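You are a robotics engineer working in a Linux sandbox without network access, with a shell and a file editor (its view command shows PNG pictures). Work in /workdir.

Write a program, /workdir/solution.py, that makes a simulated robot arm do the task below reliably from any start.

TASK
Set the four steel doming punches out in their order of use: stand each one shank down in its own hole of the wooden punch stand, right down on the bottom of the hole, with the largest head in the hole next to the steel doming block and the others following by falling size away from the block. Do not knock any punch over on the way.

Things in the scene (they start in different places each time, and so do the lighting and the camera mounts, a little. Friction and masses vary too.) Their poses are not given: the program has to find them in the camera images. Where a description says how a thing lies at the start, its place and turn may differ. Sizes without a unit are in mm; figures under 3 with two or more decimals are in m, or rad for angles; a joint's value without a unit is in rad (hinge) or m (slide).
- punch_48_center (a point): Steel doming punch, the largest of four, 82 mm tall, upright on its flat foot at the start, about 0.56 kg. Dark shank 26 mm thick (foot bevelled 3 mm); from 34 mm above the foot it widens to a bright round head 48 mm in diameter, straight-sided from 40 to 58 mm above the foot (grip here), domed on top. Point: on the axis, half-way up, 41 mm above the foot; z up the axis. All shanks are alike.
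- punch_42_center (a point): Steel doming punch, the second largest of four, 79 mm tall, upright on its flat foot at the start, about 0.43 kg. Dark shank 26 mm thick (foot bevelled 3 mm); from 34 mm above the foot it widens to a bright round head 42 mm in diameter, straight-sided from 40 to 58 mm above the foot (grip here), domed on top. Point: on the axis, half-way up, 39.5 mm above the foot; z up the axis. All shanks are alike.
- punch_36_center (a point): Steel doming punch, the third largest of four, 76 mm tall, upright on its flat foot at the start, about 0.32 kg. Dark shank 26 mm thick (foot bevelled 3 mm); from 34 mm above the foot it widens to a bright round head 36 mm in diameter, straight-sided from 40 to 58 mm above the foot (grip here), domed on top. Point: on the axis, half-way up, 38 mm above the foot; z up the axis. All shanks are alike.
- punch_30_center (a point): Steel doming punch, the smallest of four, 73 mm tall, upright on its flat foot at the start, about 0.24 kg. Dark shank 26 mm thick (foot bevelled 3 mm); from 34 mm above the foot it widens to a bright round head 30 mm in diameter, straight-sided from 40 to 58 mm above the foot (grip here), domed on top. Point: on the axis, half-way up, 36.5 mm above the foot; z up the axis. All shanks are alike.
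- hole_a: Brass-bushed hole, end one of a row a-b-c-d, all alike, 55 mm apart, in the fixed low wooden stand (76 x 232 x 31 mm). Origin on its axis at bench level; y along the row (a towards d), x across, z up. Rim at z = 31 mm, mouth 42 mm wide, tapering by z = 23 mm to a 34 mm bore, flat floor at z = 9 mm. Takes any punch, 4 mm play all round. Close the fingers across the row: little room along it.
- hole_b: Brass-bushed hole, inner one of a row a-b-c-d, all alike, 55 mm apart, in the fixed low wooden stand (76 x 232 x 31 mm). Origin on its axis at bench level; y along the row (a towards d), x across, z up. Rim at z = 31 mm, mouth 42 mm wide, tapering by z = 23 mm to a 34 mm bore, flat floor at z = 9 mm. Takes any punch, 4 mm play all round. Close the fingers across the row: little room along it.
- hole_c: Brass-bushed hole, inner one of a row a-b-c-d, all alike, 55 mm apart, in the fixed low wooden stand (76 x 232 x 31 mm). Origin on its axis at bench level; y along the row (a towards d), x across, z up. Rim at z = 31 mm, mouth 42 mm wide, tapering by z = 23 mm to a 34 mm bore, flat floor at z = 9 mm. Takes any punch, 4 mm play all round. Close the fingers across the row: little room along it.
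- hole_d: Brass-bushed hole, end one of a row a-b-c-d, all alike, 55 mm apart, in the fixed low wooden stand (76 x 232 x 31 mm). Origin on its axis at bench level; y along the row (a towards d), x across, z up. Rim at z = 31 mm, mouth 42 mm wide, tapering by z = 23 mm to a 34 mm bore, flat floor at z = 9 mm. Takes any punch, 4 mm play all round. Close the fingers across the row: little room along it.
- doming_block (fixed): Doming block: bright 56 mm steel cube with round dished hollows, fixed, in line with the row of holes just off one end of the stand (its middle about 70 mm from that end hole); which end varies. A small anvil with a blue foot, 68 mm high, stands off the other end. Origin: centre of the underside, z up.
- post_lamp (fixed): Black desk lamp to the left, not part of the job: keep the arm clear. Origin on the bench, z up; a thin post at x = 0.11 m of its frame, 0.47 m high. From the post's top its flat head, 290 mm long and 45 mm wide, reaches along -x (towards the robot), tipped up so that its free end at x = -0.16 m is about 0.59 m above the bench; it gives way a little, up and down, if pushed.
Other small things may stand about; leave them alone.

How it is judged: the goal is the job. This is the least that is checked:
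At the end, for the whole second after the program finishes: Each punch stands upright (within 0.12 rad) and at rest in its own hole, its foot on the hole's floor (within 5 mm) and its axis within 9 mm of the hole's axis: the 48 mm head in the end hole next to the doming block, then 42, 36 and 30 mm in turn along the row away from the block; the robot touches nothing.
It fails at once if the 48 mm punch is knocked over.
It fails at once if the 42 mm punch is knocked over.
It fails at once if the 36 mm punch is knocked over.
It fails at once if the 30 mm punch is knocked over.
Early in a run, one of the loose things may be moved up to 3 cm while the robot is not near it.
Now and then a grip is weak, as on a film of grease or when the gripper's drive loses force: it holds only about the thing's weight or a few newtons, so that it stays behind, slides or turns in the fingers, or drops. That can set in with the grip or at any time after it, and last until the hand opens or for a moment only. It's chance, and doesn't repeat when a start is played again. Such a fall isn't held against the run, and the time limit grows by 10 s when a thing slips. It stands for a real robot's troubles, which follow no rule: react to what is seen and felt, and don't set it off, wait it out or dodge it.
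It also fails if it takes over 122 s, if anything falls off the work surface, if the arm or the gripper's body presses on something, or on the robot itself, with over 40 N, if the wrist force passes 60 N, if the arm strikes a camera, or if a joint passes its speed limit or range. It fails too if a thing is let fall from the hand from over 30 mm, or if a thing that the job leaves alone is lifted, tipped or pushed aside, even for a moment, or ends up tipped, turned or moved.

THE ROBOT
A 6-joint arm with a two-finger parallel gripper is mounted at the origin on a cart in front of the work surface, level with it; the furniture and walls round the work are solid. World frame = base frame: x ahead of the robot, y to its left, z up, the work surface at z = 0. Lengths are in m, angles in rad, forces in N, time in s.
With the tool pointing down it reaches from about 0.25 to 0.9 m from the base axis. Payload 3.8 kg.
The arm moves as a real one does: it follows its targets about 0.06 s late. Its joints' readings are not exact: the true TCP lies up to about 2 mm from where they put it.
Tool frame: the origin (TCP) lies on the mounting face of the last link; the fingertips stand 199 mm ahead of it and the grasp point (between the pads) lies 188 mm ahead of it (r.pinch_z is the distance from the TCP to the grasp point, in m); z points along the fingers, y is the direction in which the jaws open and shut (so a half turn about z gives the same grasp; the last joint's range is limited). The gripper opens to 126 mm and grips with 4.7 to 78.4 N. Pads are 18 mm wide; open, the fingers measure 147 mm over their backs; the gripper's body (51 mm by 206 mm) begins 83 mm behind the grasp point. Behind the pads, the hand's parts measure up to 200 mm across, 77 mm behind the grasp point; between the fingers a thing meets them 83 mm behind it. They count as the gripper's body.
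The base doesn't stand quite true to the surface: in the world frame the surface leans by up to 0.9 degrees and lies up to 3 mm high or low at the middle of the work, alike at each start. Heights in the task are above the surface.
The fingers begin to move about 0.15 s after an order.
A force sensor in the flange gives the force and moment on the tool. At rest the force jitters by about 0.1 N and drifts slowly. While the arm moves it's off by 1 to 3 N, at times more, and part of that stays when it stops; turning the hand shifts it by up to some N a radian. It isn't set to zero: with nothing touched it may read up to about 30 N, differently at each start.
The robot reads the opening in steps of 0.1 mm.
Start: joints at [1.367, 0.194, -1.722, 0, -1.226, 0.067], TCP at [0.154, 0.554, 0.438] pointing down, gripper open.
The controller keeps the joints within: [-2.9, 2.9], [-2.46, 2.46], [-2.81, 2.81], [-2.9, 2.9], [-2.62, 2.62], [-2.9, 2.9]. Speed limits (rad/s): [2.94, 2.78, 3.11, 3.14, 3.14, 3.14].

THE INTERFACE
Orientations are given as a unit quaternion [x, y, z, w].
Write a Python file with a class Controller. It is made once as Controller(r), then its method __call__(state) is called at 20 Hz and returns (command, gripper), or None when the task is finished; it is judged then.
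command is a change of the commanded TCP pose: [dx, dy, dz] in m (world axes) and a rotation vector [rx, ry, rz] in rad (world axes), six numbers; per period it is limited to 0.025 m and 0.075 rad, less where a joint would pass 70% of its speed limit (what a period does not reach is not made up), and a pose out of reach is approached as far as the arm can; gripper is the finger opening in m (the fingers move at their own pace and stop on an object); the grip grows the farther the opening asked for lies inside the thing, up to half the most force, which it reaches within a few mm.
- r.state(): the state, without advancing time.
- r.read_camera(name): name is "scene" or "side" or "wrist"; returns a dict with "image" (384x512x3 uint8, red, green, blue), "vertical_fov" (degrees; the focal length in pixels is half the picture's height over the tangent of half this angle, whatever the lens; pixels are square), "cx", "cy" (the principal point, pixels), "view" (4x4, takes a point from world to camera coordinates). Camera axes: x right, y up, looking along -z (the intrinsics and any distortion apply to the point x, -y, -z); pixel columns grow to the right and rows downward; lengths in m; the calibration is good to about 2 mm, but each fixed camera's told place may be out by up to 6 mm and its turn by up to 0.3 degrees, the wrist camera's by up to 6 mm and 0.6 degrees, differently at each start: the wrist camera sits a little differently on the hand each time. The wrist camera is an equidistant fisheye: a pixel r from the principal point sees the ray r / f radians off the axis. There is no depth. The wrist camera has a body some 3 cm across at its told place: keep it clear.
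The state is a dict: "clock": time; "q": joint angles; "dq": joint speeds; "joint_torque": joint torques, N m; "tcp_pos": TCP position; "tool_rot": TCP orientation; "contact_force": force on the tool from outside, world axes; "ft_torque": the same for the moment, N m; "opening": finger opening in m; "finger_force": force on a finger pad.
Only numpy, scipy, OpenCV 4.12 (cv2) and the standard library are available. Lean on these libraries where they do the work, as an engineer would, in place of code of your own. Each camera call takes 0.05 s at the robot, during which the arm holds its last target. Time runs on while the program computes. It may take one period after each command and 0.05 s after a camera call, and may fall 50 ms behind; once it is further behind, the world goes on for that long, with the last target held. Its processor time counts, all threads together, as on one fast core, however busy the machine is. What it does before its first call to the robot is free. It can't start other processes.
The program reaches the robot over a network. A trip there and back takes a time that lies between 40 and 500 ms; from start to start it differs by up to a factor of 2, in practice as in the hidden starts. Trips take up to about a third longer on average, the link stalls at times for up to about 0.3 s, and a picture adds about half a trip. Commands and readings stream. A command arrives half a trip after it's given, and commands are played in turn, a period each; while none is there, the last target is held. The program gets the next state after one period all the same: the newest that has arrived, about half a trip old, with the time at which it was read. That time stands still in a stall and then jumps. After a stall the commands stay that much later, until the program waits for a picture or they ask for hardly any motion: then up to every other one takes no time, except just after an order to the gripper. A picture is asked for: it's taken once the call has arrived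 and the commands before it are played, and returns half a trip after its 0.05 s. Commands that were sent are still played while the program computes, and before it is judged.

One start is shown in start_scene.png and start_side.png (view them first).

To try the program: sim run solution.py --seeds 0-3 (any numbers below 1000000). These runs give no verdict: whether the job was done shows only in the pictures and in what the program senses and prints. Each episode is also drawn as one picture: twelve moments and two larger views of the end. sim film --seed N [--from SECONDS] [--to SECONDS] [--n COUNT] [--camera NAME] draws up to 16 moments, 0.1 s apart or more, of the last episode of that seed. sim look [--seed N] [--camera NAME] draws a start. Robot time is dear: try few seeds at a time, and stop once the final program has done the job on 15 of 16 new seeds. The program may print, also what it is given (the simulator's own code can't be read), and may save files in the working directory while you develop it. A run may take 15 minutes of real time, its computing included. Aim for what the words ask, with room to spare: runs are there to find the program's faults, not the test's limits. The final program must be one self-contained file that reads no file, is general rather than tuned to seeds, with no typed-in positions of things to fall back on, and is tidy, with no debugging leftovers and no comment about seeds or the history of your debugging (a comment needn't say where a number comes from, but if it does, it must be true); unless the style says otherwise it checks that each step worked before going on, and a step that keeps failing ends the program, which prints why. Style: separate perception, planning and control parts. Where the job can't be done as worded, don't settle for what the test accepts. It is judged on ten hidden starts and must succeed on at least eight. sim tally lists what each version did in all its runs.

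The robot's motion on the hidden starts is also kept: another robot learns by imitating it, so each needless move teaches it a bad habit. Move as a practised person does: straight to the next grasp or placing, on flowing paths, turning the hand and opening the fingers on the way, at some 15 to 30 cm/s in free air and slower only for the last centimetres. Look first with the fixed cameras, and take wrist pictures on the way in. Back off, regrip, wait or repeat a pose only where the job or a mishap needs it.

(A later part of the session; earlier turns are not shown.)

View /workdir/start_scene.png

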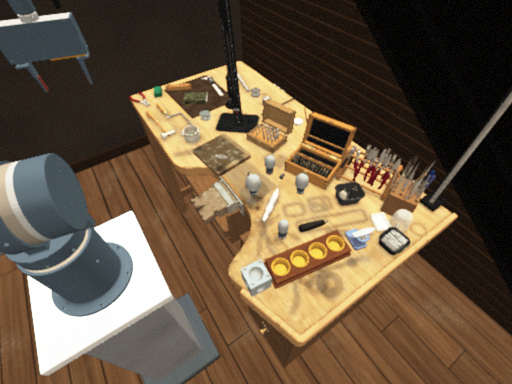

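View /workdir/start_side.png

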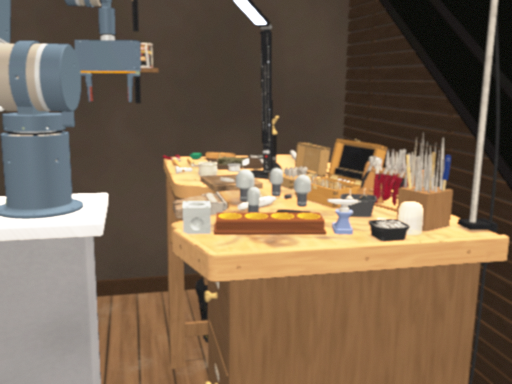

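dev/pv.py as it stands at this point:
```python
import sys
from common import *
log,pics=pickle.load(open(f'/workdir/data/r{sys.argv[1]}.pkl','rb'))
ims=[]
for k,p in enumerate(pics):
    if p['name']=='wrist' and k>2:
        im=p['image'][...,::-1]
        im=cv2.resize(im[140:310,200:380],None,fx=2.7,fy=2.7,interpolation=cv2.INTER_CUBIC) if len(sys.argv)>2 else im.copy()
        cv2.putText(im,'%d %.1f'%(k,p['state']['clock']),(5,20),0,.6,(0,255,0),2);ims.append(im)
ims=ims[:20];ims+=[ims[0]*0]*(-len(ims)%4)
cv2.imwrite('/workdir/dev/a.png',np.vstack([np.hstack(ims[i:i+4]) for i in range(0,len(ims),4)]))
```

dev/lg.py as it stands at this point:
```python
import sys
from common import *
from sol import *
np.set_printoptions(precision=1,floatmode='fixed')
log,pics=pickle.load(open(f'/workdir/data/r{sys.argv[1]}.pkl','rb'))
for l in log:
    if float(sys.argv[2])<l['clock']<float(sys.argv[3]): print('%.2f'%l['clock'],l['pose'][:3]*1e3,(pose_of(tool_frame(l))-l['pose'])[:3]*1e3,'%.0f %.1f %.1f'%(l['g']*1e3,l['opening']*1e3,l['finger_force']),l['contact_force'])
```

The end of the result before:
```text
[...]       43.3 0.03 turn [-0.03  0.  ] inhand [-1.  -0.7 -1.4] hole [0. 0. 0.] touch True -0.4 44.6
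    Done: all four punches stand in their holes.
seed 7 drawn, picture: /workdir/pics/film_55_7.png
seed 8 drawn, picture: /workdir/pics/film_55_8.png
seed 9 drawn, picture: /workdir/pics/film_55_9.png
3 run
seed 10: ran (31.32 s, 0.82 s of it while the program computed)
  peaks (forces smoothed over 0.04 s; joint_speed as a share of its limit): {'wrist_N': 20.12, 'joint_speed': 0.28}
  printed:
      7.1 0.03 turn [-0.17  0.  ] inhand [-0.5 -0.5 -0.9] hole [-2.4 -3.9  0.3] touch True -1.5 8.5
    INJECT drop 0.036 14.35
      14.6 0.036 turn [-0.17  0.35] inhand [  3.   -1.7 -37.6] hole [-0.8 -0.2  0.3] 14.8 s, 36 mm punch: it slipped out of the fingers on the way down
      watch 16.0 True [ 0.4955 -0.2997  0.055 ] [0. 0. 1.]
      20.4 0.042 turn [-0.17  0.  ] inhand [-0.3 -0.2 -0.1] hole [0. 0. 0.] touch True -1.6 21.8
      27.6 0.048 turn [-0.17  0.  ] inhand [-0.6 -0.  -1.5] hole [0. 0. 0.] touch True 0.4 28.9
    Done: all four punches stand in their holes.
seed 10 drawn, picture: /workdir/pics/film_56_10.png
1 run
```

```bash
cd /workdir; python3 dev/pv.py 8; cp dev/a.png dev/b.png; python3 dev/pv.py 7; python3 dev/lg.py 7 43 45.3
```

View /workdir/dev/b.png

View /workdir/dev/a.png

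View /workdir/pics/film_55_7.png

```text
43.01 [ 585.4 -264.2  118.6] [-5.5 36.7  7.5] 44 46.9 39.2 [ 0.0 -8.3 -5.1]
43.06 [ 587.2 -273.5  117.7] [-5.1 32.9  7.9] 44 46.9 39.2 [-0.2 -8.5 -3.9]
43.11 [ 588.5 -280.7  116.5] [-4.2 27.0  8.7] 44 46.9 39.2 [ 0.2 -9.5 -4.4]
43.16 [ 589.4 -285.5  114.9] [-2.7 19.8  9.9] 44 46.9 39.2 [ 0.9 -9.9 -4.1]
43.21 [ 589.8 -287.6  112.1] [-1.0 11.7 11.9] 44 46.9 39.2 [ 0.9 -9.8 -4.1]
43.26 [ 589.8 -287.8  107.9] [ 0.5  4.2 14.6] 44 46.9 39.2 [  0.6 -10.3  -4.5]
43.31 [ 589.8 -287.8  105.3] [ 1.2 -0.6 14.7] 44 46.9 39.2 [  0.6 -11.0  -3.3]
43.36 [ 589.8 -287.8  104.2] [ 0.4 -2.2 12.2] 44 46.9 39.2 [  0.6 -10.0  -3.7]
43.75 [ 589.7 -287.8  101.0] [-0.2 -2.0  6.1] 44 46.9 39.2 [-0.2 -8.7 -5.1]
43.80 [ 589.6 -287.9   95.7] [ 0.1 -1.6 11.3] 44 46.9 39.2 [-0.3 -8.5 -4.6]
43.85 [ 589.5 -287.9   88.3] [ 0.8 -1.4 18.2] 44 46.9 39.2 [-0.3 -9.0 -3.2]
43.90 [ 589.4 -287.9   81.2] [ 1.7 -1.3 23.3] 44 46.9 39.2 [ 0.2 -9.1 -3.4]
43.95 [ 589.4 -287.9   75.3] [ 2.4 -1.2 24.6] 44 46.9 39.2 [ 0.2 -8.3 -2.5]
44.00 [ 589.4 -287.9   70.5] [ 2.3 -0.9 22.3] 44 46.9 39.2 [ 0.4 -8.5 -3.3]
44.05 [ 589.4 -287.9   66.5] [ 1.2 -0.4 17.7] 44 46.9 39.2 [ 0.1 -8.8 -5.2]
44.10 [ 589.4 -287.9   63.3] [-0.2  0.3 12.8] 44 46.9 39.2 [-0.6 -8.6 -5.7]
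44.15 [ 589.4 -287.9   60.6] [-1.2  0.7  8.9] 44 46.9 39.2 [-0.1 -8.3 -5.7]
44.20 [ 589.4 -287.9   58.4] [-1.5  0.9  6.5] 44 46.9 39.2 [-0.3 -8.8 -6.1]
44.25 [ 589.4 -287.9   56.7] [-1.2  0.8  5.1] 44 46.9 39.2 [ 0.2 -8.7 -4.9]
44.30 [ 589.4 -287.9   55.6] [-0.5  0.5  4.2] 44 46.9 39.2 [ 0.1 -9.0 -4.5]
44.35 [ 589.4 -287.9   55.6] [0.1 0.3 2.8] 44 46.9 39.2 [-0.3 -8.9 -3.9]
44.40 [ 589.4 -287.9   54.9] [0.4 0.1 2.5] 44 46.9 39.2 [-0.0 -8.9 -4.4]
44.45 [ 589.4 -287.9   54.1] [0.5 0.1 2.6] 44 46.9 39.2 [ 0.1 -9.0 -4.6]
44.49 [ 589.4 -287.9   53.8] [0.5 0.1 2.7] 44 46.9 39.2 [-0.4 -8.7 -4.2]
44.55 [ 589.4 -287.9   53.6] [0.7 0.0 2.7] 44 46.9 39.2 [ 0.3 -8.8 -3.9]
44.60 [ 589.4 -287.9   53.2] [ 0.8 -0.0  2.7] 44 46.9 39.2 [ 0.1 -8.6 -4.5]
44.65 [ 589.4 -287.9   52.8] [0.8 0.0 2.7] 44 46.9 39.2 [-0.5 -8.6 -4.4]
44.70 [ 589.4 -287.9   52.4] [0.7 0.1 2.7] 44 46.9 39.2 [-0.3 -8.7 -4.8]
44.75 [ 589.4 -287.9   52.0] [0.6 0.1 2.7] 44 46.9 39.2 [-0.1 -8.8 -4.2]
44.80 [ 589.4 -287.9   51.6] [0.6 0.1 2.7] 44 46.9 39.2 [-0.3 -9.2 -4.5]
44.85 [ 589.4 -287.9   51.0] [0.7 0.5 2.7] 44 46.9 39.2 [-0.0 -8.3 -4.7]
44.90 [ 589.4 -287.9   52.4] [0.8 0.4 1.1] 44 46.9 39.2 [-1.1 -7.9  7.6]
44.95 [ 589.4 -287.9   52.4] [0.8 0.4 1.1] 67 46.9 39.2 [-1.6 -7.3 12.9]
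45.00 [ 589.4 -287.9   52.4] [0.8 0.4 1.0] 67 46.9 39.2 [-1.4 -7.8 13.4]
45.05 [ 589.4 -287.9   52.4] [0.8 0.4 1.0] 67 46.9 39.2 [-1.6 -7.5 13.4]
45.10 [ 589.4 -287.9   52.4] [0.8 0.4 1.0] 67 46.9 39.2 [-1.4 -7.7 13.3]
45.15 [ 589.4 -287.9   52.4] [0.8 0.4 1.0] 67 47.2 11.7 [-1.1 -7.6 11.7]
45.20 [ 589.4 -287.9   53.2] [ 0.5  0.5 -0.0] 67 53.1 0.0 [-0.4 -8.4 -0.5]
45.25 [ 589.4 -287.9   55.5] [ 0.6  0.5 -2.3] 67 61.3 0.0 [-0.2 -8.9 -0.4]
```

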